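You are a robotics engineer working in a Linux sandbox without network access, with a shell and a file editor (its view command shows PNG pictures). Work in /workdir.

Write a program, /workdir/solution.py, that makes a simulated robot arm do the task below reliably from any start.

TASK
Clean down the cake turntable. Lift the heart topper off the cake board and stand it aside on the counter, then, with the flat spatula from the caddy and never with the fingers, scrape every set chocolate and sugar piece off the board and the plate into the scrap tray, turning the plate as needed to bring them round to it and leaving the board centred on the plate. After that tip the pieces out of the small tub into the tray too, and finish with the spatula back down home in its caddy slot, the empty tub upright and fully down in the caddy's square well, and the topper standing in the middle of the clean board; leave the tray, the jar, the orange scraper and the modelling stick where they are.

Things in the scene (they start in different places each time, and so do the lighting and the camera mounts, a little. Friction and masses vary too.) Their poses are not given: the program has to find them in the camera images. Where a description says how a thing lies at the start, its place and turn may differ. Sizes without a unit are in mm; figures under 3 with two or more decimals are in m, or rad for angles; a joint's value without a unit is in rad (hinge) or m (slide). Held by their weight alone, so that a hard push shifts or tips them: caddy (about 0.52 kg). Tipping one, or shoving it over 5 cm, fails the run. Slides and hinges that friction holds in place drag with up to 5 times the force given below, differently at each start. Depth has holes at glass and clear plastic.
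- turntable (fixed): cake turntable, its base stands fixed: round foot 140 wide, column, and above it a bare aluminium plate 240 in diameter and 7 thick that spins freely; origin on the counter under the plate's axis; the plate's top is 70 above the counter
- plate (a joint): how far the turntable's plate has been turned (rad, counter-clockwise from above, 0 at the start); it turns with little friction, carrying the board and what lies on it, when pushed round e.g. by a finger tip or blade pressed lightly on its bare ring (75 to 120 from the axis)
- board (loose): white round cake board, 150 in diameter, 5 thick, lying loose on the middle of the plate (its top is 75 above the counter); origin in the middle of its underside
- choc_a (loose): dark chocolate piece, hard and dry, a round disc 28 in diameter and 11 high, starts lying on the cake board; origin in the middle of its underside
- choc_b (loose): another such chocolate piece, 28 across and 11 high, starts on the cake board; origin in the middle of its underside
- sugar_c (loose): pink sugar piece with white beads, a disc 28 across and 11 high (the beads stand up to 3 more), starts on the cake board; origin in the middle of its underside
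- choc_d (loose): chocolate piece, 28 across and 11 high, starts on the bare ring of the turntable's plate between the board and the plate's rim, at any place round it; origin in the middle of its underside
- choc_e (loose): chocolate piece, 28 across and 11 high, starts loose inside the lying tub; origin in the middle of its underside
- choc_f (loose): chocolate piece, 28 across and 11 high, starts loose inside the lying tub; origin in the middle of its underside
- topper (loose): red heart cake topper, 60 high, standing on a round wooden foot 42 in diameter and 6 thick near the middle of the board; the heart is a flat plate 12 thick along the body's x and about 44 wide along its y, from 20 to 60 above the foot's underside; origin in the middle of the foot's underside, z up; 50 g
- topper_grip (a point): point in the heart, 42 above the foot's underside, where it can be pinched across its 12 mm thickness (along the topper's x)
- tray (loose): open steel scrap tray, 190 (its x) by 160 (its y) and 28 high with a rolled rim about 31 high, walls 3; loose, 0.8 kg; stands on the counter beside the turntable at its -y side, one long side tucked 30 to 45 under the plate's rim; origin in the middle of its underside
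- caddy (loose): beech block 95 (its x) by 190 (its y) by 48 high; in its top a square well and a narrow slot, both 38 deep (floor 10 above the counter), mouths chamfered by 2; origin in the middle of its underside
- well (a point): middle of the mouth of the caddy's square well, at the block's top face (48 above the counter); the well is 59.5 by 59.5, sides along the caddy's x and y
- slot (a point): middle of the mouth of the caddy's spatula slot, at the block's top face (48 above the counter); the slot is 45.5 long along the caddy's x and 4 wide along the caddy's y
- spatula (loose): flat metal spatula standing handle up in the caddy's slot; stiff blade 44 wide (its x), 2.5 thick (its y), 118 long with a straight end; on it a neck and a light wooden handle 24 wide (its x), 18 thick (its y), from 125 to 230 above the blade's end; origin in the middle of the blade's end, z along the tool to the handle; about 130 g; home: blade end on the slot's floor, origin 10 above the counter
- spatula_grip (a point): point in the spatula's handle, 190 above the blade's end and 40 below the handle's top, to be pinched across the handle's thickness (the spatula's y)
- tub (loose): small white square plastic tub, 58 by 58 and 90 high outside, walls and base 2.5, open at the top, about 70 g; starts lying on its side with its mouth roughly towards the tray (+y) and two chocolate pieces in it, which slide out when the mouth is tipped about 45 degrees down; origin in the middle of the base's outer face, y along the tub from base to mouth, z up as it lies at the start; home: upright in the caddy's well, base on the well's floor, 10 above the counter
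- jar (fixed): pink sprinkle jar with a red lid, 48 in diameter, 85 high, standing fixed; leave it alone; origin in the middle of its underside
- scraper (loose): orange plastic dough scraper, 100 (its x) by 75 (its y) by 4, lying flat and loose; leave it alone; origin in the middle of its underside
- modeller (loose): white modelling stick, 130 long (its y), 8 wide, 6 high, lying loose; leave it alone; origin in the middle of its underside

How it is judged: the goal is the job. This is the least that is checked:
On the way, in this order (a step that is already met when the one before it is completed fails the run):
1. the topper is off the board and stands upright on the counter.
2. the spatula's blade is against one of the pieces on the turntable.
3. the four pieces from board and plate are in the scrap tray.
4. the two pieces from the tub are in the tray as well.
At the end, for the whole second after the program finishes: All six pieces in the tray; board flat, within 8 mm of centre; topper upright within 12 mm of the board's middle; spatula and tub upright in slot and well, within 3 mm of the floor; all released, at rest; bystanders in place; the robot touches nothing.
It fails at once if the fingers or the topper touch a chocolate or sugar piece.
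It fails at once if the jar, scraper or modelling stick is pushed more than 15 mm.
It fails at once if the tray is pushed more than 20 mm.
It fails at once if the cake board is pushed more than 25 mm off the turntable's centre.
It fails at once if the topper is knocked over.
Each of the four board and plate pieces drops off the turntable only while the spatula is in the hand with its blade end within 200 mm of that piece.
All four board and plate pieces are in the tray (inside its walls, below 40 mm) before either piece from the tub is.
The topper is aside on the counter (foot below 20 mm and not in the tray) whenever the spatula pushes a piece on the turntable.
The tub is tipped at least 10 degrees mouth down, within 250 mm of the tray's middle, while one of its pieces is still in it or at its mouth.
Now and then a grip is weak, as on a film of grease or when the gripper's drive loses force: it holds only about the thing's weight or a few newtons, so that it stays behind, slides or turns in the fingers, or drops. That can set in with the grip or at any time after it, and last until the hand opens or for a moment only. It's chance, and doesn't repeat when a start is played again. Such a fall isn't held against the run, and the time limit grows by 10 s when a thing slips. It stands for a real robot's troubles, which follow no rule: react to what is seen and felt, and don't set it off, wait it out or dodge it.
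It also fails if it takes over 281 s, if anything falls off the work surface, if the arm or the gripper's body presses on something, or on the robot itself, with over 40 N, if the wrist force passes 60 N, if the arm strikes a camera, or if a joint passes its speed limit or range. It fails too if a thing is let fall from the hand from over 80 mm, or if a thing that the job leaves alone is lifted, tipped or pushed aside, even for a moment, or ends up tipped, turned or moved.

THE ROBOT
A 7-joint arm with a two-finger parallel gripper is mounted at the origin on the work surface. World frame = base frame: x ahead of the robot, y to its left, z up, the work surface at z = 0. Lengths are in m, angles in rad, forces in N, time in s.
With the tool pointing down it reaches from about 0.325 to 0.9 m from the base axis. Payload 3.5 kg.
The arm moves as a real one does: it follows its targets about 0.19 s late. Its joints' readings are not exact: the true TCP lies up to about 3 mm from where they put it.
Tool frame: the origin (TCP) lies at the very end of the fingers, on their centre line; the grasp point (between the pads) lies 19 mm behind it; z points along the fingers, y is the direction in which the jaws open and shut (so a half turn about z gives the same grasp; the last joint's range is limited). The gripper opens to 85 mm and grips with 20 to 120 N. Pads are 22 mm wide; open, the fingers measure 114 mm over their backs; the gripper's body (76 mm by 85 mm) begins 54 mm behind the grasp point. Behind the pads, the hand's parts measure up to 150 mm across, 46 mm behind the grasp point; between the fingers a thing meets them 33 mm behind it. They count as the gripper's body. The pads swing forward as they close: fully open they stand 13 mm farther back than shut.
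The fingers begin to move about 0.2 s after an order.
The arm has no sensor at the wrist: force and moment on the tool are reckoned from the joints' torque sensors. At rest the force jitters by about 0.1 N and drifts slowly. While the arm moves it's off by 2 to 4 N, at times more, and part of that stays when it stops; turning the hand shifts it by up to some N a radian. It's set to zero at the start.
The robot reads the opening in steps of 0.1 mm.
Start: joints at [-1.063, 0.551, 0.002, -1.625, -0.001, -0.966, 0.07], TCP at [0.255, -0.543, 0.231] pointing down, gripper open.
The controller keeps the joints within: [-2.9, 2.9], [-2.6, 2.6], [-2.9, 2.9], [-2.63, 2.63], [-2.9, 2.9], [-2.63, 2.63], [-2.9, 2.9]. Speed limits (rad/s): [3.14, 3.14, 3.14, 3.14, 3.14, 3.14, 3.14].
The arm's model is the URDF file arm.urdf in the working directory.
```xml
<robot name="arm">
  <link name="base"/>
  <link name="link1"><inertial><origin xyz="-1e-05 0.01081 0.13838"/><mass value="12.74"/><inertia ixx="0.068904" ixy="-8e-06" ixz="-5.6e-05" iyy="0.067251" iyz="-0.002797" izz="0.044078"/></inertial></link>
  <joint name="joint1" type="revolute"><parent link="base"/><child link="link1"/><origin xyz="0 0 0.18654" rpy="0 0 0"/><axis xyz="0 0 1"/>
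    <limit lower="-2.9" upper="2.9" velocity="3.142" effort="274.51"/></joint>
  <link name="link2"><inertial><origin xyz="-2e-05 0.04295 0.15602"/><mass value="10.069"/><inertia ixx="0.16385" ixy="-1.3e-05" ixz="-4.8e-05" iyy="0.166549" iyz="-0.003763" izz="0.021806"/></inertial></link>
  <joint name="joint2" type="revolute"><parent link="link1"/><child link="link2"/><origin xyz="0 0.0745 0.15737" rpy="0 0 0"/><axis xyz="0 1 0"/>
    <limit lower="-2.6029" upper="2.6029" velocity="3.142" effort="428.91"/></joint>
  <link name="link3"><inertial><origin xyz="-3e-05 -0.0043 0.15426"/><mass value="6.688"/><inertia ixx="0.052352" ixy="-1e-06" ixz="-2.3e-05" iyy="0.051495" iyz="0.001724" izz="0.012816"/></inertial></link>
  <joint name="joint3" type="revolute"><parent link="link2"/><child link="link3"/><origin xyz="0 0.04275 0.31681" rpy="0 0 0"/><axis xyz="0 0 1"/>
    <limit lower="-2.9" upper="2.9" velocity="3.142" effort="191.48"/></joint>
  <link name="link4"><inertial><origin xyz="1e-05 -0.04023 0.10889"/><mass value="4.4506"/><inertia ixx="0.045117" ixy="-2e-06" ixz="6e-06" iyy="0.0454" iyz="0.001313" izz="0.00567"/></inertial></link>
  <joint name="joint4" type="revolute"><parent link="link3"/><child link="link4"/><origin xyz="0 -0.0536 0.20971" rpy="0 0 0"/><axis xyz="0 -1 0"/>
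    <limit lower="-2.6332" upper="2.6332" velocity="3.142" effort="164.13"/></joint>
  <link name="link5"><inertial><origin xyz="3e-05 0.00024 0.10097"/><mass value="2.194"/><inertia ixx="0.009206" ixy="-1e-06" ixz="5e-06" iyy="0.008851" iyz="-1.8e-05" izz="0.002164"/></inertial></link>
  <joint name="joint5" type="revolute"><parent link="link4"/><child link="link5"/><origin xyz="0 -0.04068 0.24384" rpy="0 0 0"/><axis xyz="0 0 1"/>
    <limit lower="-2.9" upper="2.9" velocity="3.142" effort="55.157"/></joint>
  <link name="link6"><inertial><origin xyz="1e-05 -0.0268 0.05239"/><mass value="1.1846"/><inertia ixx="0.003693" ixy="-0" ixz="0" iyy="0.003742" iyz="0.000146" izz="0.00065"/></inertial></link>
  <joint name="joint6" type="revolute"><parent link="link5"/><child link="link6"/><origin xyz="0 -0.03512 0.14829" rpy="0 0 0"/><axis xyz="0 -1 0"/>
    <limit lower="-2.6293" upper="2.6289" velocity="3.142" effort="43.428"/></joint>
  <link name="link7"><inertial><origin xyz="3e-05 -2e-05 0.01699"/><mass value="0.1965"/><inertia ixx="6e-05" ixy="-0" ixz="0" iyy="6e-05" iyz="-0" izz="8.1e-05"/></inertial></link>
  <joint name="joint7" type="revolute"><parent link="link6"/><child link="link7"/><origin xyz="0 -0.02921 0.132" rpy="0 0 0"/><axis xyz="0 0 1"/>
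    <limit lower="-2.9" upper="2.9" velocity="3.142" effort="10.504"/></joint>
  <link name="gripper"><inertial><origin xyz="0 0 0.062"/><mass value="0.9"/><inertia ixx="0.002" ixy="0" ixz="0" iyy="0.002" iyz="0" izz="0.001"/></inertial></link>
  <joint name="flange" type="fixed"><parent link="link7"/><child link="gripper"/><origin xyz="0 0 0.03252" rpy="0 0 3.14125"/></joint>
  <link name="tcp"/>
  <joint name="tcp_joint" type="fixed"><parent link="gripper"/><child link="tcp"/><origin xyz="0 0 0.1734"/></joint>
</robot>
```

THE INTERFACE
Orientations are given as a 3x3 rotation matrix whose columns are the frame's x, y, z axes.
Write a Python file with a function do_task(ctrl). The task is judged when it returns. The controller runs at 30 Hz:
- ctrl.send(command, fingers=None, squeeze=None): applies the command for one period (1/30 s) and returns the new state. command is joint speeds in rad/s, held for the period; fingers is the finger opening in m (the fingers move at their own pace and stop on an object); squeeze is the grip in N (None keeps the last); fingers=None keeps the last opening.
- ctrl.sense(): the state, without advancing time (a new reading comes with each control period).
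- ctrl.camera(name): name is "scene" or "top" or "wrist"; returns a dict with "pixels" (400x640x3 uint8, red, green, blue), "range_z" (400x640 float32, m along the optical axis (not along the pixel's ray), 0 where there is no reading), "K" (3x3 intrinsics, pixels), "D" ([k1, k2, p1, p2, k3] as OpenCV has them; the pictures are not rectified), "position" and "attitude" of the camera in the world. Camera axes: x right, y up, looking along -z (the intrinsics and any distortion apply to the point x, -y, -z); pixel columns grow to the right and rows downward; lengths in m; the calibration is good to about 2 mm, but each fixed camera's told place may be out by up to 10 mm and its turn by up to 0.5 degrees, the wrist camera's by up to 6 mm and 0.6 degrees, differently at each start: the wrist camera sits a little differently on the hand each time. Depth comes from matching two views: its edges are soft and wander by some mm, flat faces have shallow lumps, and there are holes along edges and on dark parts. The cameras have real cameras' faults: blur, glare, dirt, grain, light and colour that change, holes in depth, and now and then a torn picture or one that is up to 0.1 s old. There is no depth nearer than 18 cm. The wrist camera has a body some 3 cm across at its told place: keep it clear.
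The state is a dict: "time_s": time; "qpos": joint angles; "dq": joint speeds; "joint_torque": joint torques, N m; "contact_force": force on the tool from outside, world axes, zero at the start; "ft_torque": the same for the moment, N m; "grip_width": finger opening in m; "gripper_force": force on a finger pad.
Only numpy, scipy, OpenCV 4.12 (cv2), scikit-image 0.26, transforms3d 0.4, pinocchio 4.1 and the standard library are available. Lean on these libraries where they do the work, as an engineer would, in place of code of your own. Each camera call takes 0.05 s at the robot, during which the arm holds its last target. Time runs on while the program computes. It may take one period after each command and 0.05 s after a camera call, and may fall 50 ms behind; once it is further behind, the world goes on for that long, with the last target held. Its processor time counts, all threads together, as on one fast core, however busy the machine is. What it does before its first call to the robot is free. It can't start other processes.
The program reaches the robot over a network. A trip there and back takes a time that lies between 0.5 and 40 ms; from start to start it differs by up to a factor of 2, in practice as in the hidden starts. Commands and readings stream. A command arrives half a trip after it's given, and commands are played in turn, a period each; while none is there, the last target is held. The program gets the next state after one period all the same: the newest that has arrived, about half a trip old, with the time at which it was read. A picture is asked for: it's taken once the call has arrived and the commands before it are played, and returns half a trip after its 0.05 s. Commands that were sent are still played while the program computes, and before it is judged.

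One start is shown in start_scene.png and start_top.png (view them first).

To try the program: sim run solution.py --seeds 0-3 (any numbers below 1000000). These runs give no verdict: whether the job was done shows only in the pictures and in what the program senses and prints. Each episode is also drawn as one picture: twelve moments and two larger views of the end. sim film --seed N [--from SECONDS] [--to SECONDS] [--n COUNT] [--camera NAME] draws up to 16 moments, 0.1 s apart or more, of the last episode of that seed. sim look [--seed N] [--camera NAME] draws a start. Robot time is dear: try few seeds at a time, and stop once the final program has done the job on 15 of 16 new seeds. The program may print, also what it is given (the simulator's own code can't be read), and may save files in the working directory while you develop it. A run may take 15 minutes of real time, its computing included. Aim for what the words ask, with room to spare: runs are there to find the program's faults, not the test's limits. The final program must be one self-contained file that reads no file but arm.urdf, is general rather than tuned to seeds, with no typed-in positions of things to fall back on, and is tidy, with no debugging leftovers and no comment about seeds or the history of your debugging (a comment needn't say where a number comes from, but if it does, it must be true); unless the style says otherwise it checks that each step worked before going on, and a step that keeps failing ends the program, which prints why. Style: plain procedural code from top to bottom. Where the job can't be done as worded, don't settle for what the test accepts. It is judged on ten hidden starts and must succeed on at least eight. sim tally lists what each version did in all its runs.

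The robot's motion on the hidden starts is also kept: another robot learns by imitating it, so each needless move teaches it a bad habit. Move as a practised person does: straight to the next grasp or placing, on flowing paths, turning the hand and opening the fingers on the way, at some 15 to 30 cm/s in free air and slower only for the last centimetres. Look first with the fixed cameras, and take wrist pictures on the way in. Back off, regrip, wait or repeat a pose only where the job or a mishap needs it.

View /workdir/start_scene.png

View /workdir/start_top.png

```bash
cd /workdir; ls -la; sim --help; sim run --help; sim look --help; sim film --help; nproc; free -g; python3 -V; pip list 2>/dev/null
```

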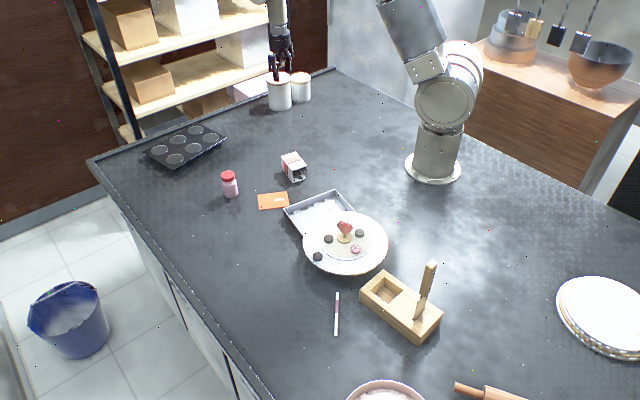

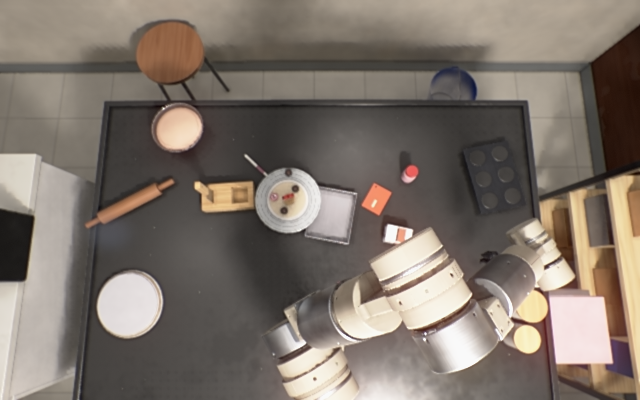

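```text
total 680
drwxr-xr-x  3 agent agent   4096 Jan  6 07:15 .
drwxr-xr-x 23 root  root    4096 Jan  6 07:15 ..
-rw-r--r--  1 agent agent   3490 Jan  1  1970 arm.urdf
drwxr-xr-x  2 agent agent   4096 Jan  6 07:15 pics
-rw-r--r--  1 agent agent 409330 Jan  1  1970 start_scene.png
-rw-r--r--  1 agent agent 267203 Jan  1  1970 start_top.png
usage: sim [-h] {run,look,film,tally} ...

positional arguments:
  {run,look,film,tally}

options:
  -h, --help            show this help message and exit
usage: sim run [-h] [--seeds SEEDS] [--film] program

positional arguments:
  program

options:
  -h, --help     show this help message and exit
  --seeds SEEDS
  --film
usage: sim look [-h] [--seed SEED] [--camera CAMERA]

options:
  -h, --help       show this help message and exit
  --seed SEED
  --camera CAMERA
usage: sim film [-h] [--seed SEED] [--from START] [--to STOP] [--n N]
                [--camera CAMERA]

options:
  -h, --help       show this help message and exit
  --seed SEED
  --from START
  --to STOP
  --n N
  --camera CAMERA
4
               total        used        free      shared  buff/cache   available
Mem:               7           0           6           0           0           7
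Swap:              0           0           0
Python 3.13.15
```

```bash
cd /workdir; ls pics; for s in 1 2 3; do sim look --seed $s; done; sim look --seed 1 --camera wrist; sim tally; ls pics; python3 -c "import matplotlib; print(matplotlib.__version__)"; python3 -c "import mujoco"; cat arm.urdf | head -5
```

```text
picture: /workdir/pics/look_1.png
picture: /workdir/pics/look_2.png
picture: /workdir/pics/look_3.png
picture: /workdir/pics/look_4.png
no runs yet
look_1.png
look_2.png
look_3.png
look_4.png
<robot name="arm">
  <link name="base"/>
  <link name="link1"><inertial><origin xyz="-1e-05 0.01081 0.13838"/><mass value="12.74"/><inertia ixx="0.068904" ixy="-8e-06" ixz="-5.6e-05" iyy="0.067251" iyz="-0.002797" izz="0.044078"/></inertial></link>
  <joint name="joint1" type="revolute"><parent link="base"/><child link="link1"/><origin xyz="0 0 0.18654" rpy="0 0 0"/><axis xyz="0 0 1"/>
    <limit lower="-2.9" upper="2.9" velocity="3.142" effort="274.51"/></joint>
Traceback (most recent call last):
  File "<string>", line 1, in <module>
    import matplotlib; print(matplotlib.__version__)
    ^^^^^^^^^^^^^^^^^
ModuleNotFoundError: No module named 'matplotlib'
```

View /workdir/pics/look_1.png

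View /workdir/pics/look_2.png

View /workdir/pics/look_3.png

View /workdir/pics/look_4.png

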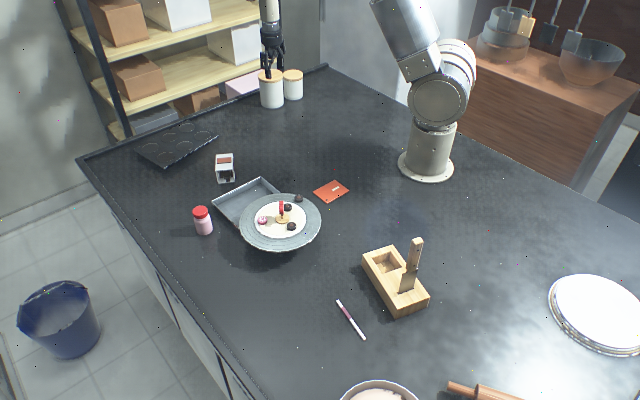

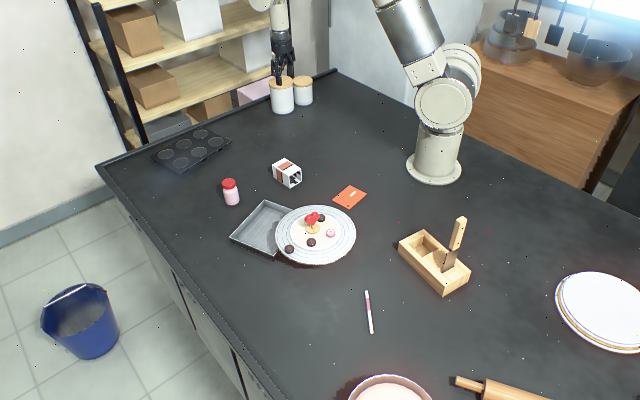

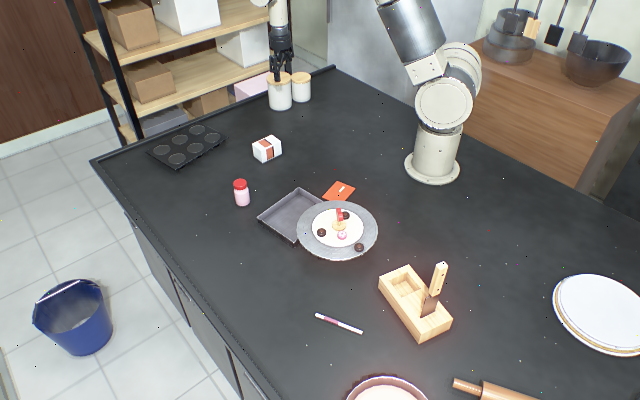

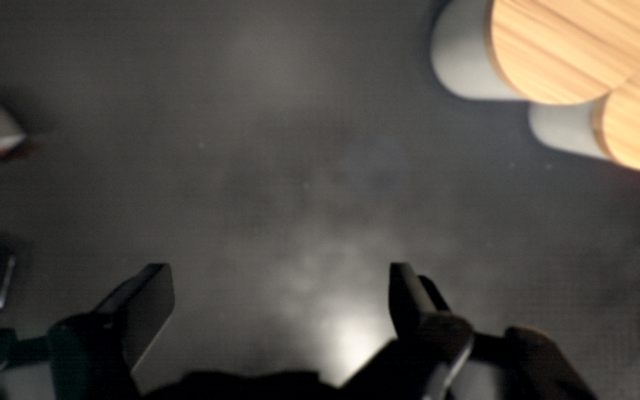

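```bash
mkdir -p /workdir/dev /workdir/data; cd /workdir; cat > dev/cap0.py <<'E'
import pickle, time, os, numpy as np
def do_task(ctrl):
    s=ctrl.sense()
    d={'s':s}
    for n in ('scene','top','wrist'):
        d[n]=[ctrl.camera(n) for i in range(3 if n!='wrist' else 1)]
    fn='data/c0_%d.pkl'%int(time.time()*1000)
    pickle.dump(d,open(fn,'wb'))
    print(fn, os.getcwd())
    np.set_printoptions(precision=4,suppress=True)
    print(s)
    for n in ('scene','top','wrist'):
        c=d[n][0]; print(n,{k:v for k,v in c.items() if k not in('pixels','range_z')})
E
time sim run dev/cap0.py --seeds 0-1; ls data pics
```

```text
seed 0: ran (1.65 s)
  peaks (forces smoothed over 0.04 s; joint_speed as a share of its limit): {'wrist_N': 0.31, 'joint_speed': 0.0}
  printed:
    data/c0_1799219766969.pkl /workdir
    {'time_s': 0.0, 'qpos': array([-1.0632,  0.5602,  0.0032, -1.63  ,  0.    , -0.9655,  0.0703]), 'dq': array([-0.0029, -0.0028, -0.0028,  0.0008, -0.0008,  0.0018,  0.0006]), 'joint_torque': array([ -0.0169, -66.2449,  -5.6921,  16.9692,  -1.2111,  -0.1189,
             0.0167]), 'contact_force': array([0., 0., 0.]), 'ft_torque': array([-0.0042, -0.0027, -0.0063]), 'gripper_force': 0.0, 'grip_width': 0.085347}
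    scene {'K': array([[429.355,   0.   , 319.985],
           [  0.   , 429.355, 201.26 ],
           [  0.   ,   0.   ,   1.   ]]), 'D': array([0., 0., 0., 0., 0.]), 'position': array([1.091 , 0.6872, 0.9958]), 'attitude': array([[-0.7668, -0.4347,  0.4723],
           [ 0.6418, -0.5318,  0.5524],
           [ 0.011 ,  0.7267,  0.6868]])}
    top {'K': array([[392.58,   0.  , 317.79],
           [  0.  , 392.03, 199.69],
           [  0.  ,   0.  ,   1.  ]]), 'D': array([-0.0553,  0.0612, -0.0003,  0.0012, -0.0208]), 'position': array([ 0.2692, -0.0243,  1.4689]), 'attitude': array([[-0.0101,  0.9833, -0.1815],
           [-0.9999, -0.0098,  0.0026],
           [ 0.0008,  0.1815,  0.9834]])}
    wrist {'K': array([[360.3333,   0.    , 320.3333],
           [  0.    , 360.1667, 199.8333],
           [  0.    ,   0.    ,   1.    ]]), 'D': array([-0.028 ,  0.0185,  0.    ,  0.    ,  0.    ]), 'position': array([ 0.2734, -0.6066,  0.3654]), 'attitude': array([[-0.9044,  0.4102,  0.1176],
           [-0.4267, -0.8683, -0.253 ],
           [-0.0017, -0.279 ,  0.9603]])}
seed 1: ran (1.66 s)
  peaks (forces smoothed over 0.04 s; joint_speed as a share of its limit): {'wrist_N': 0.31, 'joint_speed': 0.0}
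  printed:
    data/c0_1799219766178.pkl /workdir
    {'time_s': 0.0, 'qpos': array([-1.0632,  0.5602,  0.0032, -1.63  ,  0.    , -0.9655,  0.0703]), 'dq': array([-0.0027, -0.0023, -0.0005,  0.0018, -0.0006,  0.0009,  0.0009]), 'joint_torque': array([ -0.0144, -66.2269,  -5.6835,  16.9906,  -1.195 ,  -0.1119,
             0.0164]), 'contact_force': array([0., 0., 0.]), 'ft_torque': array([ 0.0062, -0.0142,  0.0042]), 'gripper_force': 0.0, 'grip_width': 0.085347}
    scene {'K': array([[429.355,   0.   , 319.985],
           [  0.   , 429.355, 201.26 ],
           [  0.   ,   0.   ,   1.   ]]), 'D': array([0., 0., 0., 0., 0.]), 'position': array([1.0955, 0.667 , 0.9536]), 'attitude': array([[-0.7533, -0.4458,  0.4835],
           [ 0.6577, -0.5179,  0.5471],
           [ 0.0065,  0.7301,  0.6833]])}
    top {'K': array([[392.58,   0.  , 317.79],
           [  0.  , 392.03, 199.69],
           [  0.  ,   0.  ,   1.  ]]), 'D': array([-0.0553,  0.0612, -0.0003,  0.0012, -0.0208]), 'position': array([ 0.2467, -0.0122,  1.4868]), 'attitude': array([[-0.0197,  0.9818, -0.1887],
           [-0.9998, -0.0208, -0.004 ],
           [-0.0079,  0.1885,  0.982 ]])}
    wrist {'K': array([[360.3333,   0.    , 320.3333],
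           [  0.    , 360.1667, 199.8333],
           [  0.    ,   0.    ,   1.    ]]), 'D': array([-0.028 ,  0.0185,  0.    ,  0.    ,  0.    ]), 'position': array([ 0.2734, -0.6066,  0.3654]), 'attitude': array([[-0.9044,  0.4102,  0.1176],
           [-0.4267, -0.8683, -0.253 ],
           [-0.0017, -0.279 ,  0.9603]])}
2 run
data:
c0_1799219766178.pkl
c0_1799219766969.pkl

pics:
look_1.png
look_2.png
look_3.png
look_4.png

real	0m5.293s
user	0m0.033s
sys	0m0.000s
```

```bash
cd /workdir; rm data/*; cat > dev/cap0.py <<'E'
import pickle, time, os, numpy as np
def do_task(ctrl):
    d={'s':ctrl.sense()}
    for n in ('scene','top','wrist'):
        d[n]=[ctrl.camera(n) for i in range(2 if n!='wrist' else 1)]
    fn='data/c0_%d.pkl'%int(time.time()*1e6)
    pickle.dump(d,open(fn,'wb'))
    print(fn)
E
sim run dev/cap0.py --seeds 0-11 | tee /tmp/o.txt | grep -E "seed|data" | paste - - | awk '{gsub(":","",$2); print "mv "$NF" data/s"$2".pkl"}' | sh; ls data
cat > dev/util.py <<'E'
import numpy as np, cv2, pickle
def cloud(c):
    h,w=c['range_z'].shape
    u,v=np.meshgrid(np.arange(w),np.arange(h))
    n=cv2.undistortPoints(np.stack([u,v],-1).reshape(-1,1,2).astype(np.float64),c['K'],c['D']).reshape(h,w,2)
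    r=np.dstack([n[...,0],-n[...,1],-np.ones((h,w))])@c['attitude'].T
    return c['position']+r*c['range_z'][...,None], c['range_z']>0
def project(c,P):
    p=(np.asarray(P,float).reshape(-1,3)-c['position'])@c['attitude']*[1,-1,-1]
    return cv2.projectPoints(p,np.zeros(3),np.zeros(3),c['K'],c['D'])[0].reshape(-1,2)
def ortho(c,z,x0,x1,y0,y1,res):
    xs=np.arange(x1,x0,-res); ys=np.arange(y1,y0,-res)
    X,Y=np.meshgrid(xs,ys,indexing='ij')
    uv=project(c,np.dstack([X,Y,np.full_like(X,z)])).reshape(*X.shape,2).astype(np.float32)
    return cv2.remap(c['pixels'],uv[...,0],uv[...,1],cv2.INTER_CUBIC), uv
def save(fn,im): cv2.imwrite(fn,im[...,::-1])
E
cat > dev/v0.py <<'E'
from util import *
rows=[];rows2=[]
for s in range(12):
    d=pickle.load(open(f'data/s{s}.pkl','rb'))
    c=d['top'][0]
    im,uv=ortho(c,0.03,0.25,0.85,-0.55,0.55,0.002)
    rows.append(im)
save('pics/a.png',np.vstack([np.hstack(rows[i*3:i*3+3]) for i in range(4)]))
out=[]
for s in range(3):
    d=pickle.load(open(f'data/s{s}.pkl','rb'))
    r=[]
    for n in('top','scene'):
        P,ok=cloud(d[n][0])
        z=cv2.applyColorMap(np.clip((P[...,2]+0.02)/0.14*255,0,255).astype(np.uint8),cv2.COLORMAP_TURBO)[...,::-1].copy(); z[~ok]=0
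        r.append(cv2.resize(z[110:330,150:470] if n=='top' else z[130:350,170:490],None,fx=2.5,fy=2.5,interpolation=cv2.INTER_NEAREST))
    out.append(np.hstack(r))
save('pics/b.png',np.vstack(out))
E
python3 dev/v0.py
```

View /workdir/pics/a.png

View /workdir/pics/b.png

```text
s0.pkl
s1.pkl
s10.pkl
s11.pkl
s2.pkl
s3.pkl
s4.pkl
s5.pkl
s6.pkl
s7.pkl
s8.pkl
s9.pkl
```

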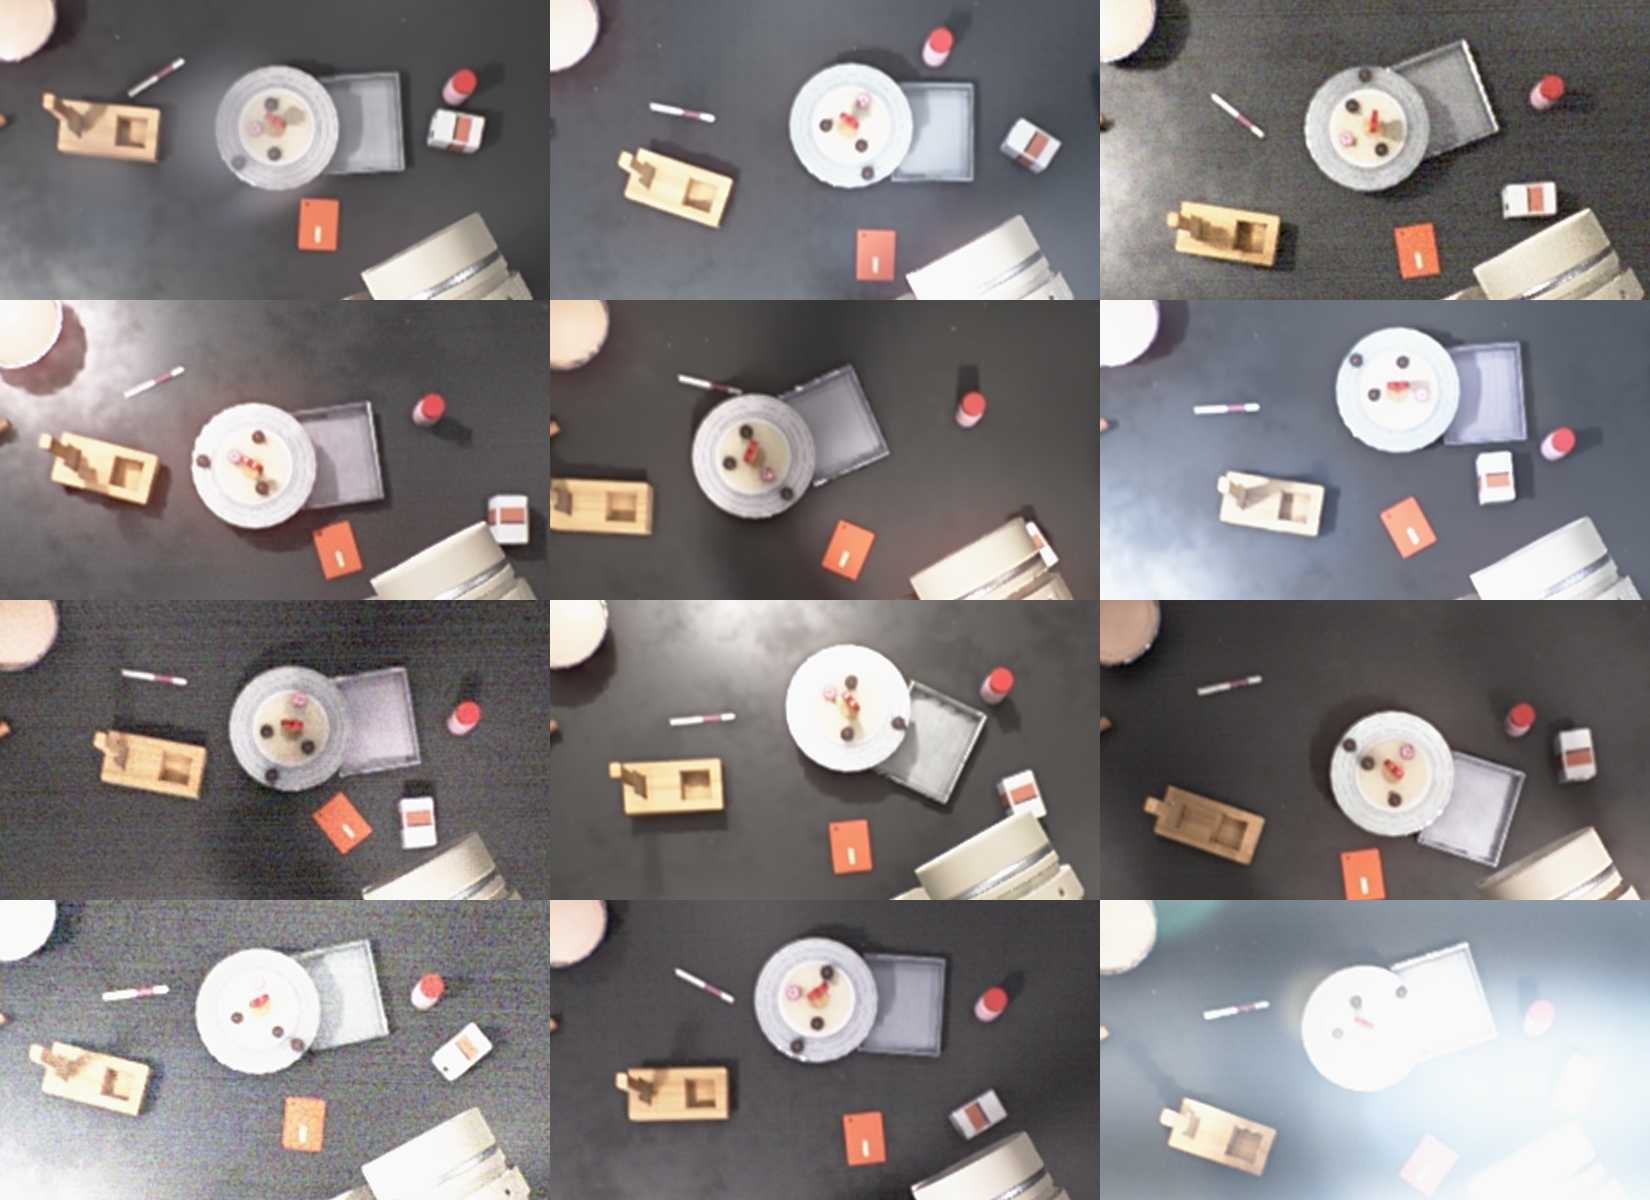

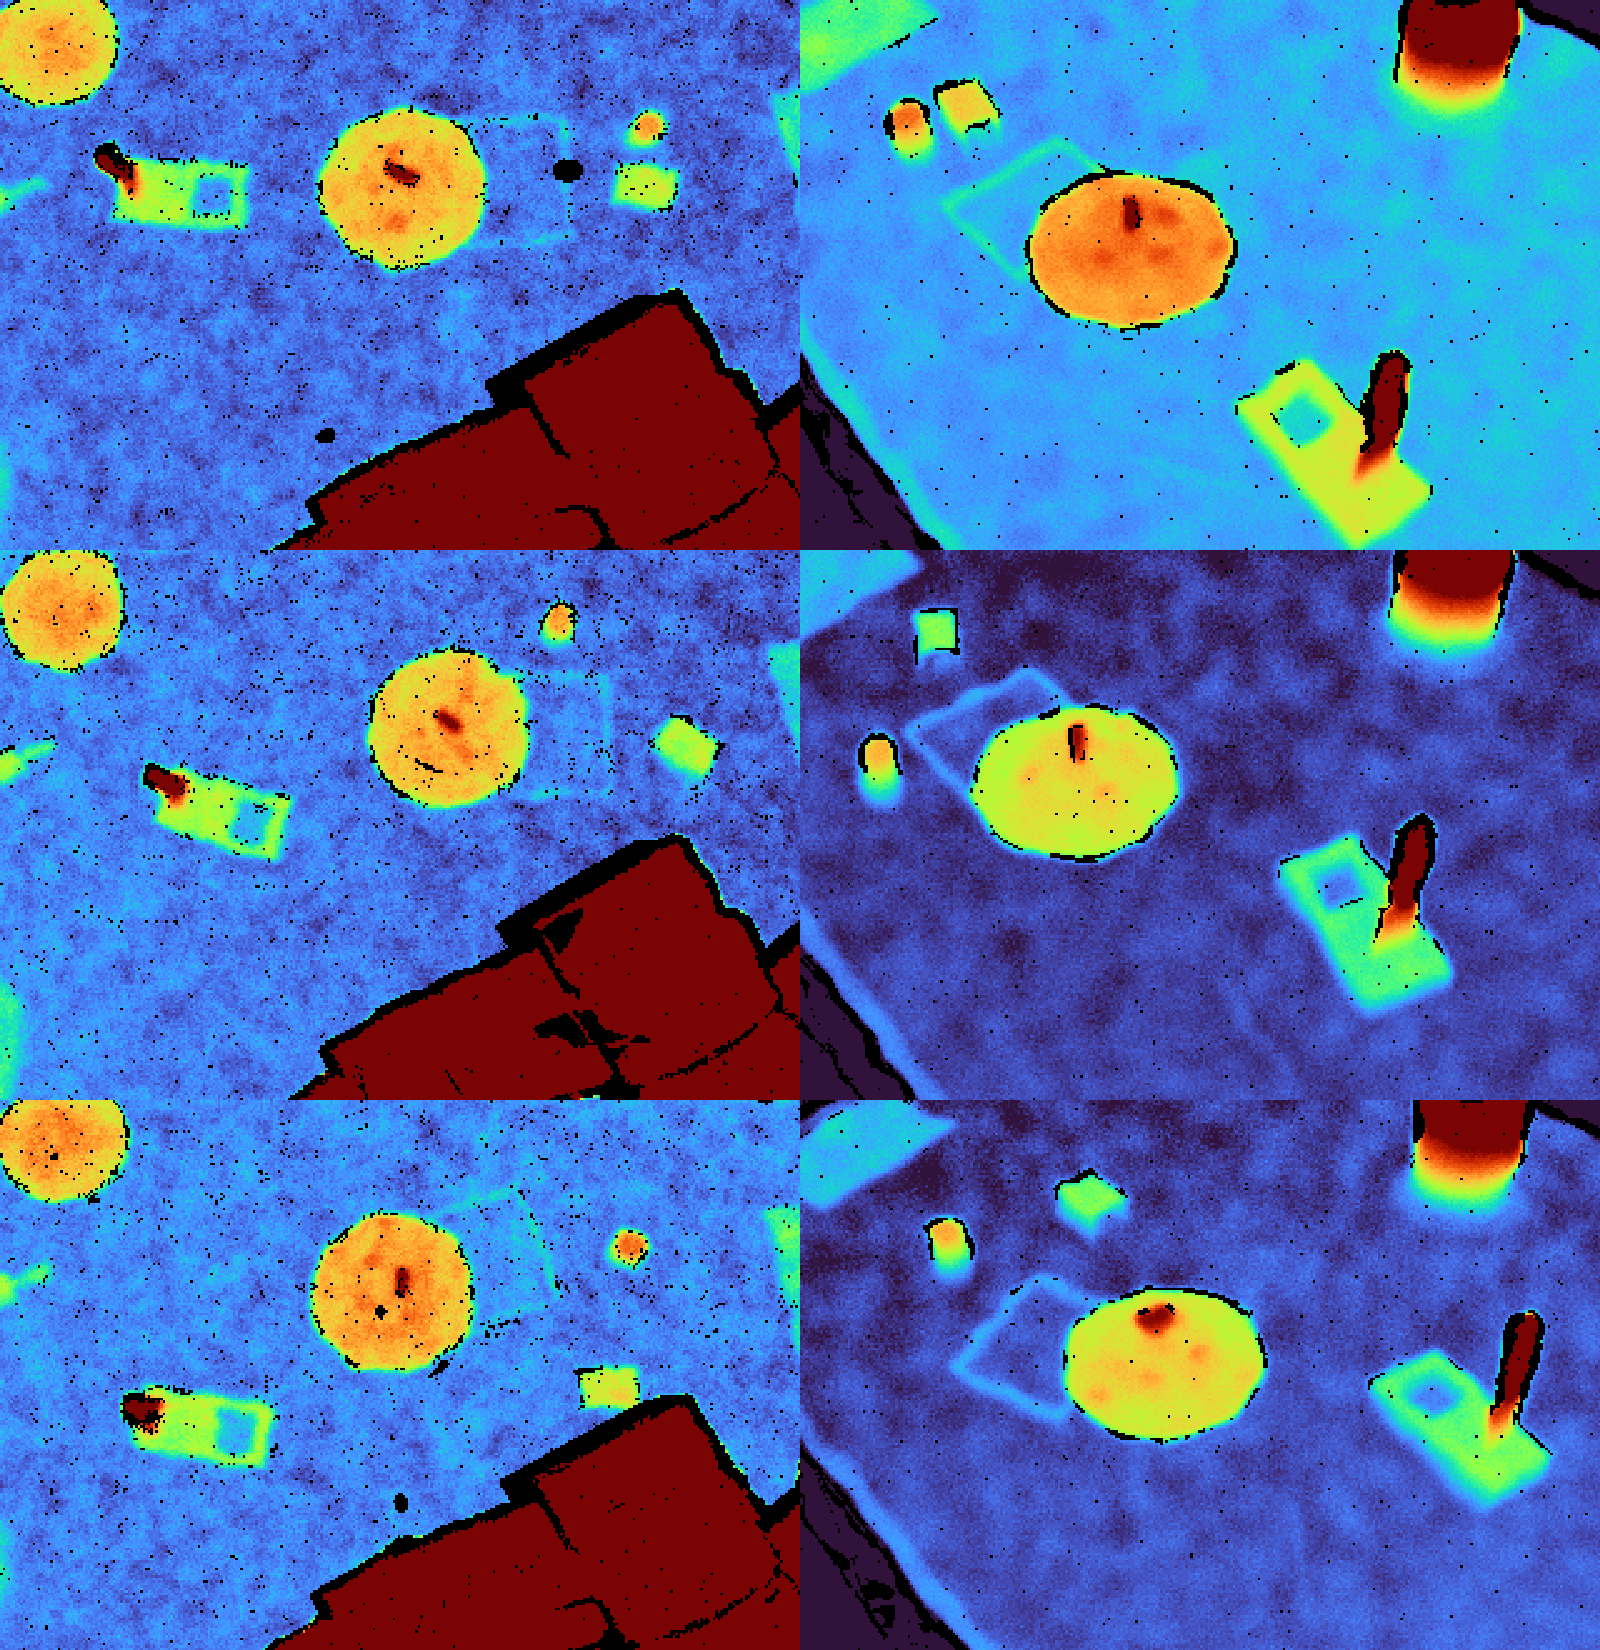

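```bash
cd /workdir; cat > dev/k0.py <<'E'
from util import *
import pinocchio as pin
np.set_printoptions(precision=4,suppress=True)
m=pin.buildModelFromUrdf('arm.urdf'); D=m.createData(); f=m.getFrameId('tcp')
def fk(q):
    pin.framesForwardKinematics(m,D,np.array(q)); return D.oMf[f].homogeneous.copy()
print(fk([-1.063, 0.551, 0.002, -1.625, -0.001, -0.966, 0.07]))
for s in range(4):
    d=pickle.load(open(f'data/s{s}.pkl','rb'))
    T=fk(d['s']['qpos']); c=d['wrist'][0]
    print(d['s']['qpos'],T[:3,3], T[:3,:3].T@(c['position']-T[:3,3]))
print(T[:3,:3].T@c['attitude'])
print([D.oMi[i].translation for i in range(1,8)])
print(pin.computeGeneralizedGravity(m,D,d['s']['qpos']))
ims=[]
for s in range(12):
    d=pickle.load(open(f'data/s{s}.pkl','rb')); ims.append(((d['wrist'][0]['pixels']/255.)**0.6*255).astype(np.uint8))
    for n in('top','scene','wrist'):
        P,ok=cloud(d[n][0]); 
        sel=ok&(abs(P[...,2])<0.03)&(P[...,0]>0.1)&(P[...,0]<0.8)&(abs(P[...,1])<0.8)
        p=P[sel]
        for i in range(4):
            A=np.c_[p[:,0]-0.5*(n!='wrist')-.25*(n=='wrist'),p[:,1]+.55*(n=='wrist'),np.ones(len(p))]; w=np.linalg.lstsq(A,p[:,2],rcond=None)[0]; r=p[:,2]-A@w; p=p[abs(r)<2.5*r.std()]
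        print(s,n,np.degrees(w[:2]).round(2),round(w[2]*1e3,1),round(r.std()*1e3,2),end=' | ')
    print()
save('pics/a.png',np.vstack([np.hstack(ims[i*3:i*3+3]) for i in range(4)]))
E
python3 dev/k0.py
```

View /workdir/pics/a.png

```text
[[ 0.4263 -0.9046 -0.      0.2555]
 [-0.9046 -0.4263  0.0005 -0.5425]
 [-0.0004 -0.0002 -1.      0.2314]
 [ 0.      0.      0.      1.    ]]
[-1.0632  0.5602  0.0032 -1.63    0.     -0.9655  0.0703] [ 0.2545 -0.539   0.2242] [ 0.0672  0.0118 -0.1423]
[-1.0632  0.5602  0.0032 -1.63    0.     -0.9655  0.0703] [ 0.2545 -0.539   0.2242] [ 0.0672  0.0118 -0.1423]
[-1.0632  0.5602  0.0032 -1.63    0.     -0.9655  0.0703] [ 0.2545 -0.539   0.2242] [ 0.0672  0.0118 -0.1423]
[-1.0632  0.5602  0.0032 -1.63    0.     -0.9655  0.0703] [ 0.2545 -0.539   0.2242] [ 0.0672  0.0118 -0.1423]
[[ 0.0004  0.9642  0.2653]
 [ 1.     -0.0006  0.0007]
 [ 0.0008  0.2653 -0.9642]]
[array([0.    , 0.    , 0.1865]), array([0.0651, 0.0362, 0.3439]), array([ 0.1843, -0.0901,  0.6123]), array([ 0.1917, -0.2137,  0.7899]), array([ 0.2534, -0.4067,  0.6482]), array([ 0.2818, -0.5291,  0.5621]), array([ 0.2556, -0.5417,  0.4301])]
[  0.     -66.1479  -5.235   17.0174  -1.141   -0.041    0.    ]
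0 top [-0.02  0.11] -0.9 4.9 | 0 scene [-0.35  0.3 ] 11.1 3.02 | 0 wrist [0.66 0.29] 1.1 0.77 | 
1 top [-0.01  0.43] 0.2 4.99 | 1 scene [0.11 0.29] -11.6 3.18 | 1 wrist [0.33 0.19] -0.8 0.77 | 
2 top [0.29 0.07] 3.9 4.91 | 2 scene [0.05 0.47] -8.6 3.31 | 2 wrist [ 0.03 -0.13] -3.9 0.78 | 
3 top [-0.14 -0.32] -0.4 5.02 | 3 scene [ 0.15 -0.18] -7.3 3.41 | 3 wrist [0.44 0.26] 1.1 0.78 | 
4 top [-0.1   0.07] -8.9 5.28 | 4 scene [-0.22  0.08] 10.3 3.11 | 4 wrist [0.3 0.2] -5.6 0.79 | 
5 top [0.03 0.02] -0.3 4.9 | 5 scene [-0.13 -0.17] 3.4 3.1 | 5 wrist [ 0.23 -0.05] -2.2 0.77 | 
6 top [ 0.1  -0.39] 6.0 4.86 | 6 scene [0.21 0.08] 1.0 3.17 | 6 wrist [0.36 0.22] 4.9 0.76 | 
7 top [ 0.32 -0.07] -1.8 4.91 | 7 scene [-0.3  0.1] 3.8 2.82 | 7 wrist [0.02 0.27] 1.2 0.78 | 
8 top [ 0.02 -0.03] 10.4 4.76 | 8 scene [ 0.22 -0.41] -0.8 3.11 | 8 wrist [-0.05 -0.05] -0.0 0.78 | 
9 top [ 0.06 -0.06] 6.1 4.97 | 9 scene [0.18 0.3 ] -3.4 3.25 | 9 wrist [ 0.33 -0.38] 0.7 0.78 | 
10 top [-0.16  0.32] -1.2 5.05 | 10 scene [0.26 0.23] 3.9 3.16 | 10 wrist [0.53 0.12] -4.5 0.78 | 
11 top [-0.32 -0.08] 0.6 5.01 | 11 scene [-0.23 -0.13] -4.1 3.22 | 11 wrist [-0.21 -0.13] -2.2 0.78 |
```

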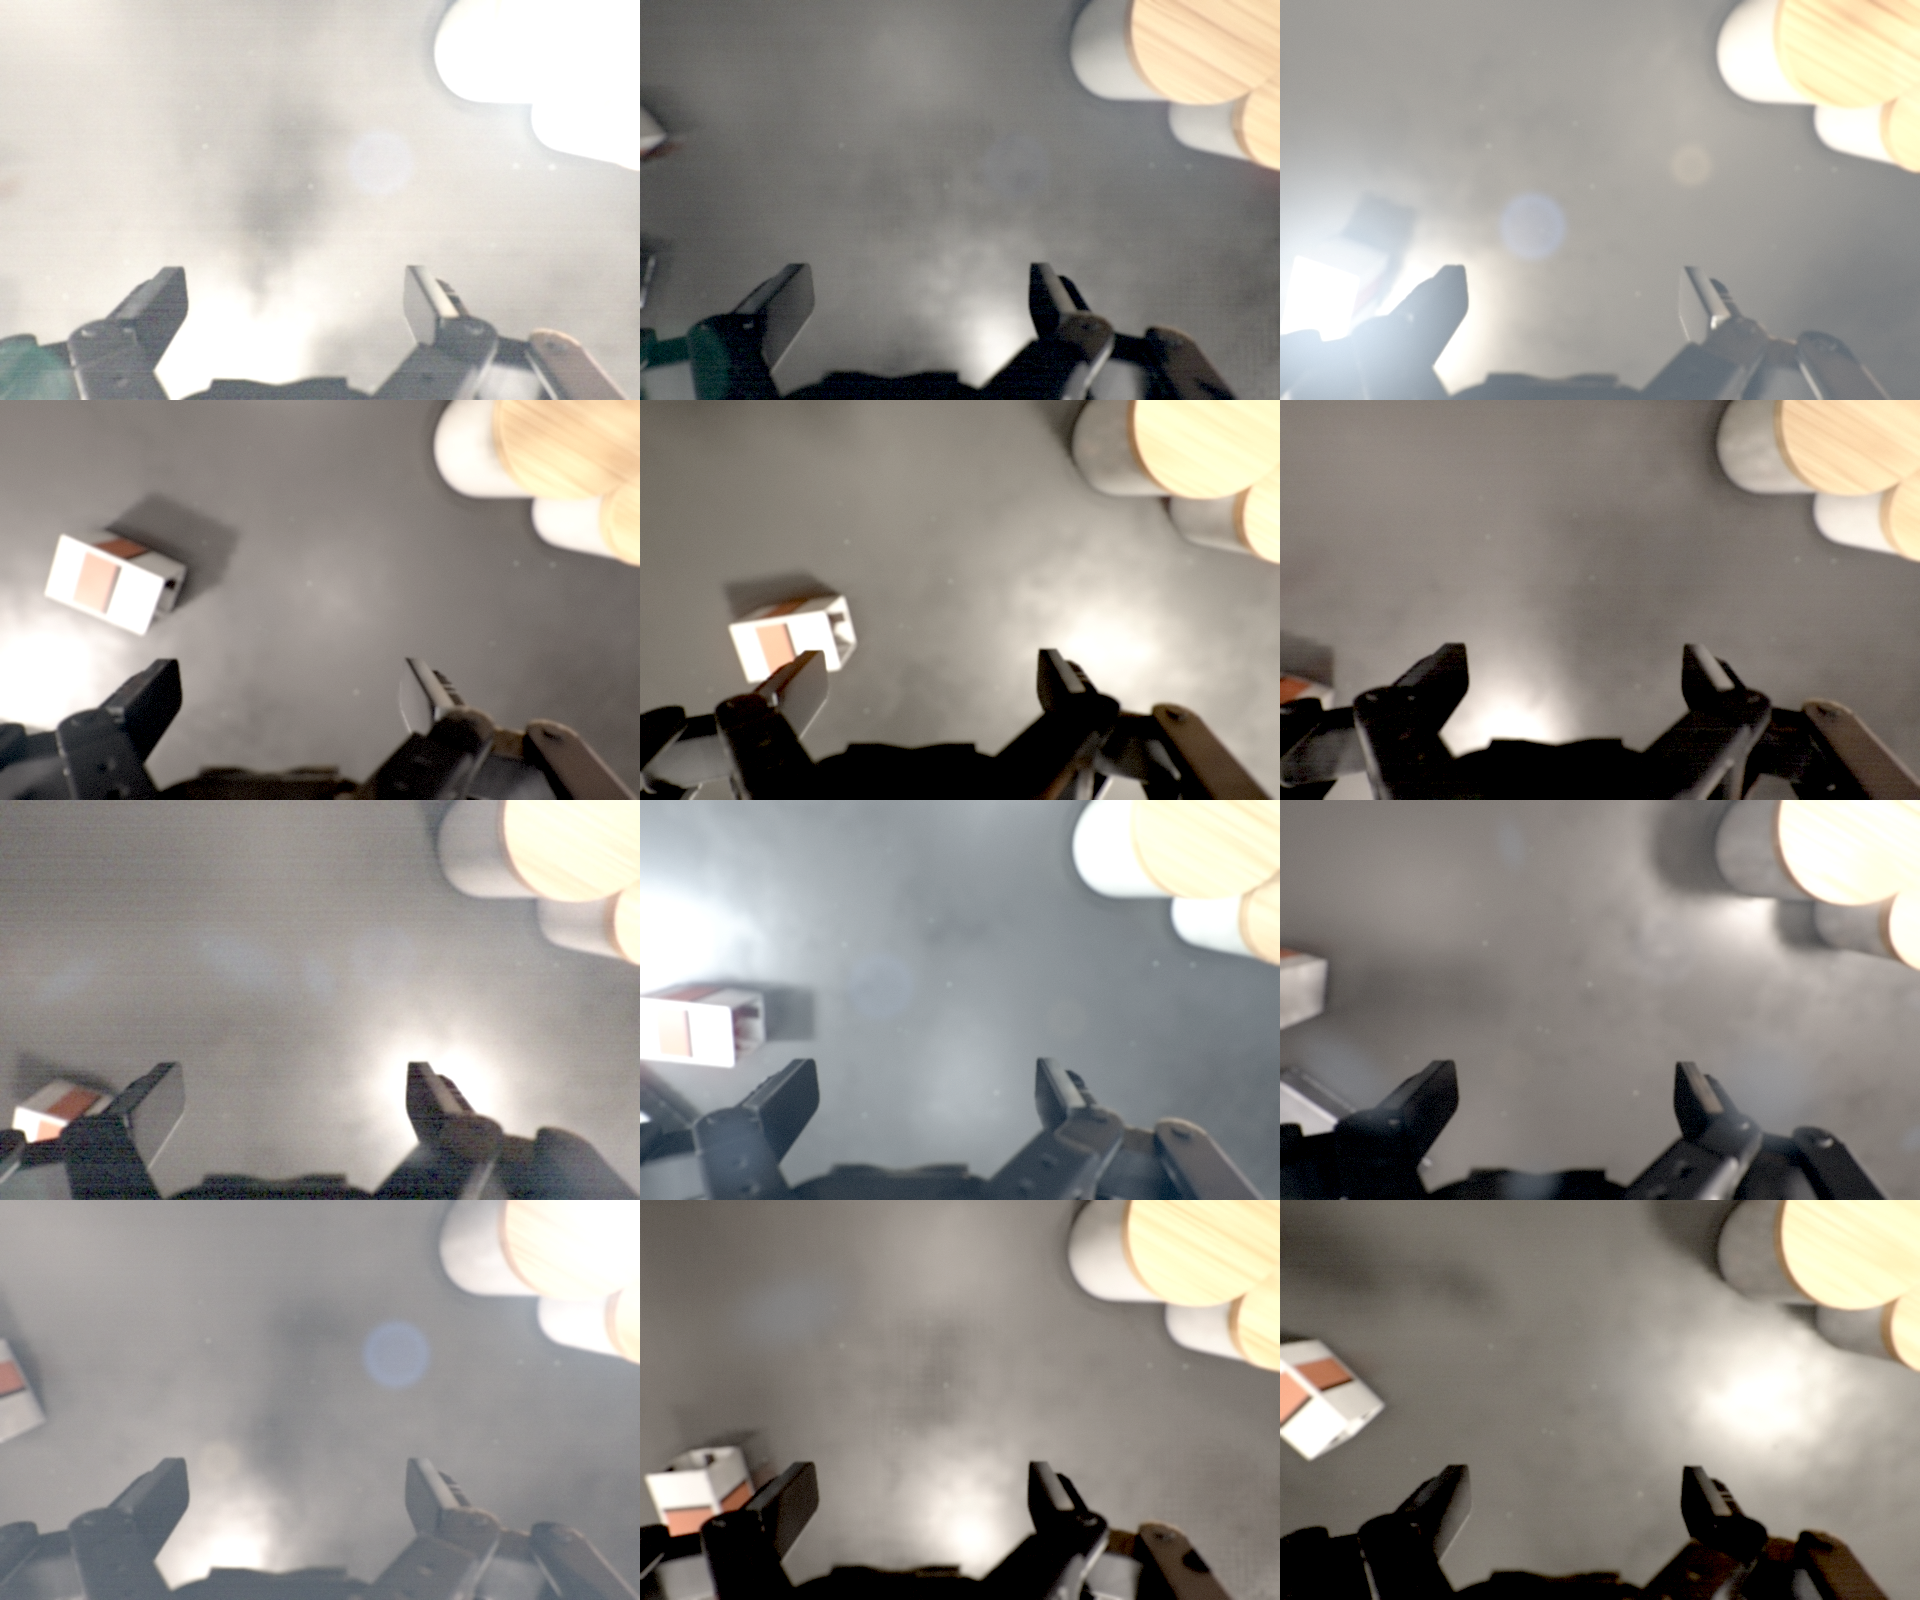

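```bash
cd /workdir; cat > dev/coarse.py <<'E'
from util import *
import time
CELL=0.005; X0,Y0=0.0,-0.9; NX,NY=200,360
def level(P):
    p=P[(abs(P[:,2])<0.04)&(np.hypot(P[:,0],P[:,1])<0.85)&(P[:,0]>0.1)][::7]
    for i in range(4):
        A=np.c_[p[:,:2],np.ones(len(p))]; w=np.linalg.lstsq(A,p[:,2],rcond=None)[0]; r=p[:,2]-A@w; p=p[abs(r)<2.5*r.std()]
    return w
def hmap(c):
    P,ok=cloud(c); P=P[ok]
    w=level(P)
    R=cv2.Rodrigues(np.array([-w[1],w[0],0.]))[0]
    pos=c['position']; P=(P-pos)@R.T+pos; P[:,2]-=w[:2]@pos[:2]+w[2]
    i=((P[:,0]-X0)/CELL).astype(int); j=((P[:,1]-Y0)/CELL).astype(int)
    k=(i>=0)&(i<NX)&(j>=0)&(j<NY)&(P[:,2]<0.27)
    H=np.full((NX,NY),-1.,np.float32); np.maximum.at(H,(i[k],j[k]),P[k,2])
    H=np.where(H<-.5,cv2.dilate(H,np.ones((2,2))),H)
    return H
def match(H,z,tol,size,yaws):
    seen=(H>-.5).astype(np.float32); on=(abs(H-z)<tol).astype(np.float32); low=((H>-.5)&(H<z-tol)).astype(np.float32)
    n=int((max(size)/2*1.2+0.03)/CELL); g=np.mgrid[-n:n+1,-n:n+1]*CELL
    best=(-9,)
    for a in yaws:
        if len(size)==1: d=np.hypot(*g)-size[0]/2
        else:
            c,s=np.cos(a),np.sin(a); d=np.maximum(abs(c*g[0]+s*g[1])-size[0]/2,abs(-s*g[0]+c*g[1])-size[1]/2)
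        ins=(d<0).astype(np.float32); band=((d>0.004)&(d<0.016)).astype(np.float32)
        S=cv2.filter2D(on,-1,ins/ins.sum()-band/band.sum())
        S[~REACH]=-9
        i,j=np.unravel_index(S.argmax(),S.shape)
        if S[i,j]>best[0]: best=(S[i,j],X0+(i+.5)*CELL,Y0+(j+.5)*CELL,a)
    return np.array(best)
GX,GY=np.meshgrid(X0+(np.arange(NX)+.5)*CELL,Y0+(np.arange(NY)+.5)*CELL,indexing='ij')
REACH=(np.hypot(GX,GY)>0.3)&(np.hypot(GX,GY)<0.9)
def coarse(c):
    H=hmap(c); yaws=np.radians(np.arange(0,180,10))
    return H,dict(tt=match(H,0.075,0.015,[0.24],[0]),caddy=match(H,0.048,0.012,[.095,.19],yaws),tub=match(H,0.058,0.010,[.058,.09],yaws),jar=match(H,0.085,0.012,[.048],[0]))
if __name__=='__main__':
  np.set_printoptions(precision=3,suppress=True)
  for s in range(12):
    d=pickle.load(open(f'data/s{s}.pkl','rb'))
    for n in('scene','top'):
        t=time.time(); H,r=coarse(d[n][0]); print(s,n,*[f'{k}{v}' for k,v in r.items()],round(time.time()-t,2))
E
python3 dev/coarse.py
```

```text
0 scene tt[ 0.919  0.578 -0.007  0.   ] caddy[0.648 0.583 0.328 2.967] tub[ 0.828  0.578 -0.368  0.   ] jar[ 0.787  0.667 -0.363  0.   ] 0.18
0 top tt[ 0.883  0.593 -0.003  0.   ] caddy[0.583 0.588 0.328 0.   ] tub[ 0.83   0.593 -0.368  0.   ] jar[ 0.536  0.672 -0.373  0.   ] 0.17
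1 scene tt[ 0.921  0.598 -0.073  0.   ] caddy[0.584 0.482 0.273 2.793] tub[ 0.713  0.568 -0.438  2.618] jar[ 0.801  0.763 -0.243  0.   ] 0.17
1 top tt[ 0.892  0.593 -0.062  0.   ] caddy[0.568 0.473 0.277 2.793] tub[ 0.769  0.562 -0.418  2.618] jar[ 0.696  0.758 -0.233  0.   ] 0.15
2 scene tt[0.873 0.573 0.012 0.   ] caddy[0.696 0.367 0.293 2.967] tub[ 0.848  0.438 -0.307  0.   ] jar[ 0.766  0.647 -0.338  0.   ] 0.15
2 top tt[0.902 0.583 0.017 0.   ] caddy[0.582 0.372 0.293 2.967] tub[ 0.824  0.443 -0.312  0.   ] jar[ 0.638  0.652 -0.343  0.   ] 0.15
3 scene tt[0.909 0.508 0.047 0.   ] caddy[0.567 0.512 0.342 2.967] tub[ 0.842  0.408 -0.458  1.571] jar[ 0.696  0.623 -0.297  0.   ] 0.16
3 top tt[0.896 0.522 0.052 0.   ] caddy[0.552 0.517 0.342 2.793] tub[ 0.88   0.417 -0.453  1.571] jar[ 0.58   0.633 -0.297  0.   ] 0.15
4 scene tt[0.915 0.537 0.138 0.   ] caddy[0.702 0.443 0.453 0.   ] tub[ 0.775  0.367 -0.413  2.094] jar[ 0.667  0.642 -0.287  0.   ] 0.15
4 top tt[0.892 0.537 0.138 0.   ] caddy[0.559 0.448 0.447 0.   ] tub[0.389 0.733 0.513 0.524] jar[ 0.725  0.638 -0.292  0.   ] 0.15
5 scene tt[ 0.917  0.667 -0.047  0.   ] caddy[0.672 0.448 0.203 2.967] tub[ 0.941  0.497 -0.248  1.571] jar[ 0.739  0.573 -0.368  0.   ] 0.15
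5 top tt[ 0.875  0.662 -0.042  0.   ] caddy[0.576 0.443 0.207 2.967] tub[ 0.81   0.492 -0.238  1.571] jar[ 0.638  0.557 -0.363  0.   ] 0.15
6 scene tt[ 0.886  0.593 -0.032  0.   ] caddy[0.547 0.527 0.243 2.967] tub[ 0.919  0.413 -0.277  1.571] jar[ 0.696  0.623 -0.373  0.   ] 0.15
6 top tt[ 0.887  0.588 -0.017  0.   ] caddy[0.576 0.522 0.247 2.967] tub[ 0.89   0.408 -0.267  1.571] jar[ 0.739  0.608 -0.358  0.   ] 0.15
7 scene tt[ 0.903  0.618 -0.042  0.   ] caddy[0.734 0.478 0.307 0.   ] tub[ 0.864  0.448 -0.383  1.92 ] jar[ 0.609  0.583 -0.118  0.   ] 0.16
7 top tt[ 0.908  0.618 -0.042  0.   ] caddy[0.615 0.473 0.303 0.   ] tub[ 0.595  0.468 -0.383  1.571] jar[ 0.884  0.672 -0.338  0.   ] 0.16
8 scene tt[ 0.864  0.503 -0.027  0.   ] caddy[0.622 0.403 0.338 2.793] tub[ 0.772  0.547 -0.388  1.571] jar[ 0.718  0.613 -0.277  0.   ] 0.16
8 top tt[ 0.862  0.497 -0.032  0.   ] caddy[0.547 0.403 0.332 2.793] tub[ 0.84   0.537 -0.392  1.571] jar[ 0.594  0.603 -0.282  0.   ] 0.15
9 scene tt[0.914 0.603 0.027 0.   ] caddy[0.597 0.478 0.352 2.793] tub[ 0.651  0.532 -0.363  1.047] jar[ 0.696  0.652 -0.297  0.   ] 0.15
9 top tt[0.8   0.618 0.037 0.   ] caddy[0.579 0.487 0.358 2.793] tub[ 0.775  0.547 -0.373  0.698] jar[ 0.725  0.662 -0.297  0.   ] 0.15
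10 scene tt[0.872 0.642 0.022 0.   ] caddy[0.705 0.463 0.297 0.   ] tub[ 0.855  0.422 -0.292  0.698] jar[ 0.812  0.642 -0.323  0.   ] 0.16
10 top tt[0.899 0.647 0.012 0.   ] caddy[0.547 0.468 0.283 0.   ] tub[ 0.751  0.427 -0.318  0.524] jar[ 0.561  0.698 -0.012  0.   ] 0.15
11 scene tt[0.922 0.598 0.012 0.   ] caddy[0.539 0.388 0.297 2.793] tub[ 0.808  0.497 -0.413  1.047] jar[ 0.667  0.628 -0.333  0.   ] 0.15
11 top tt[0.869 0.598 0.022 0.   ] caddy[0.569 0.388 0.307 2.793] tub[ 0.616  0.473 -0.392  1.571] jar[0.466 0.633 0.022 0.   ] 0.15
```

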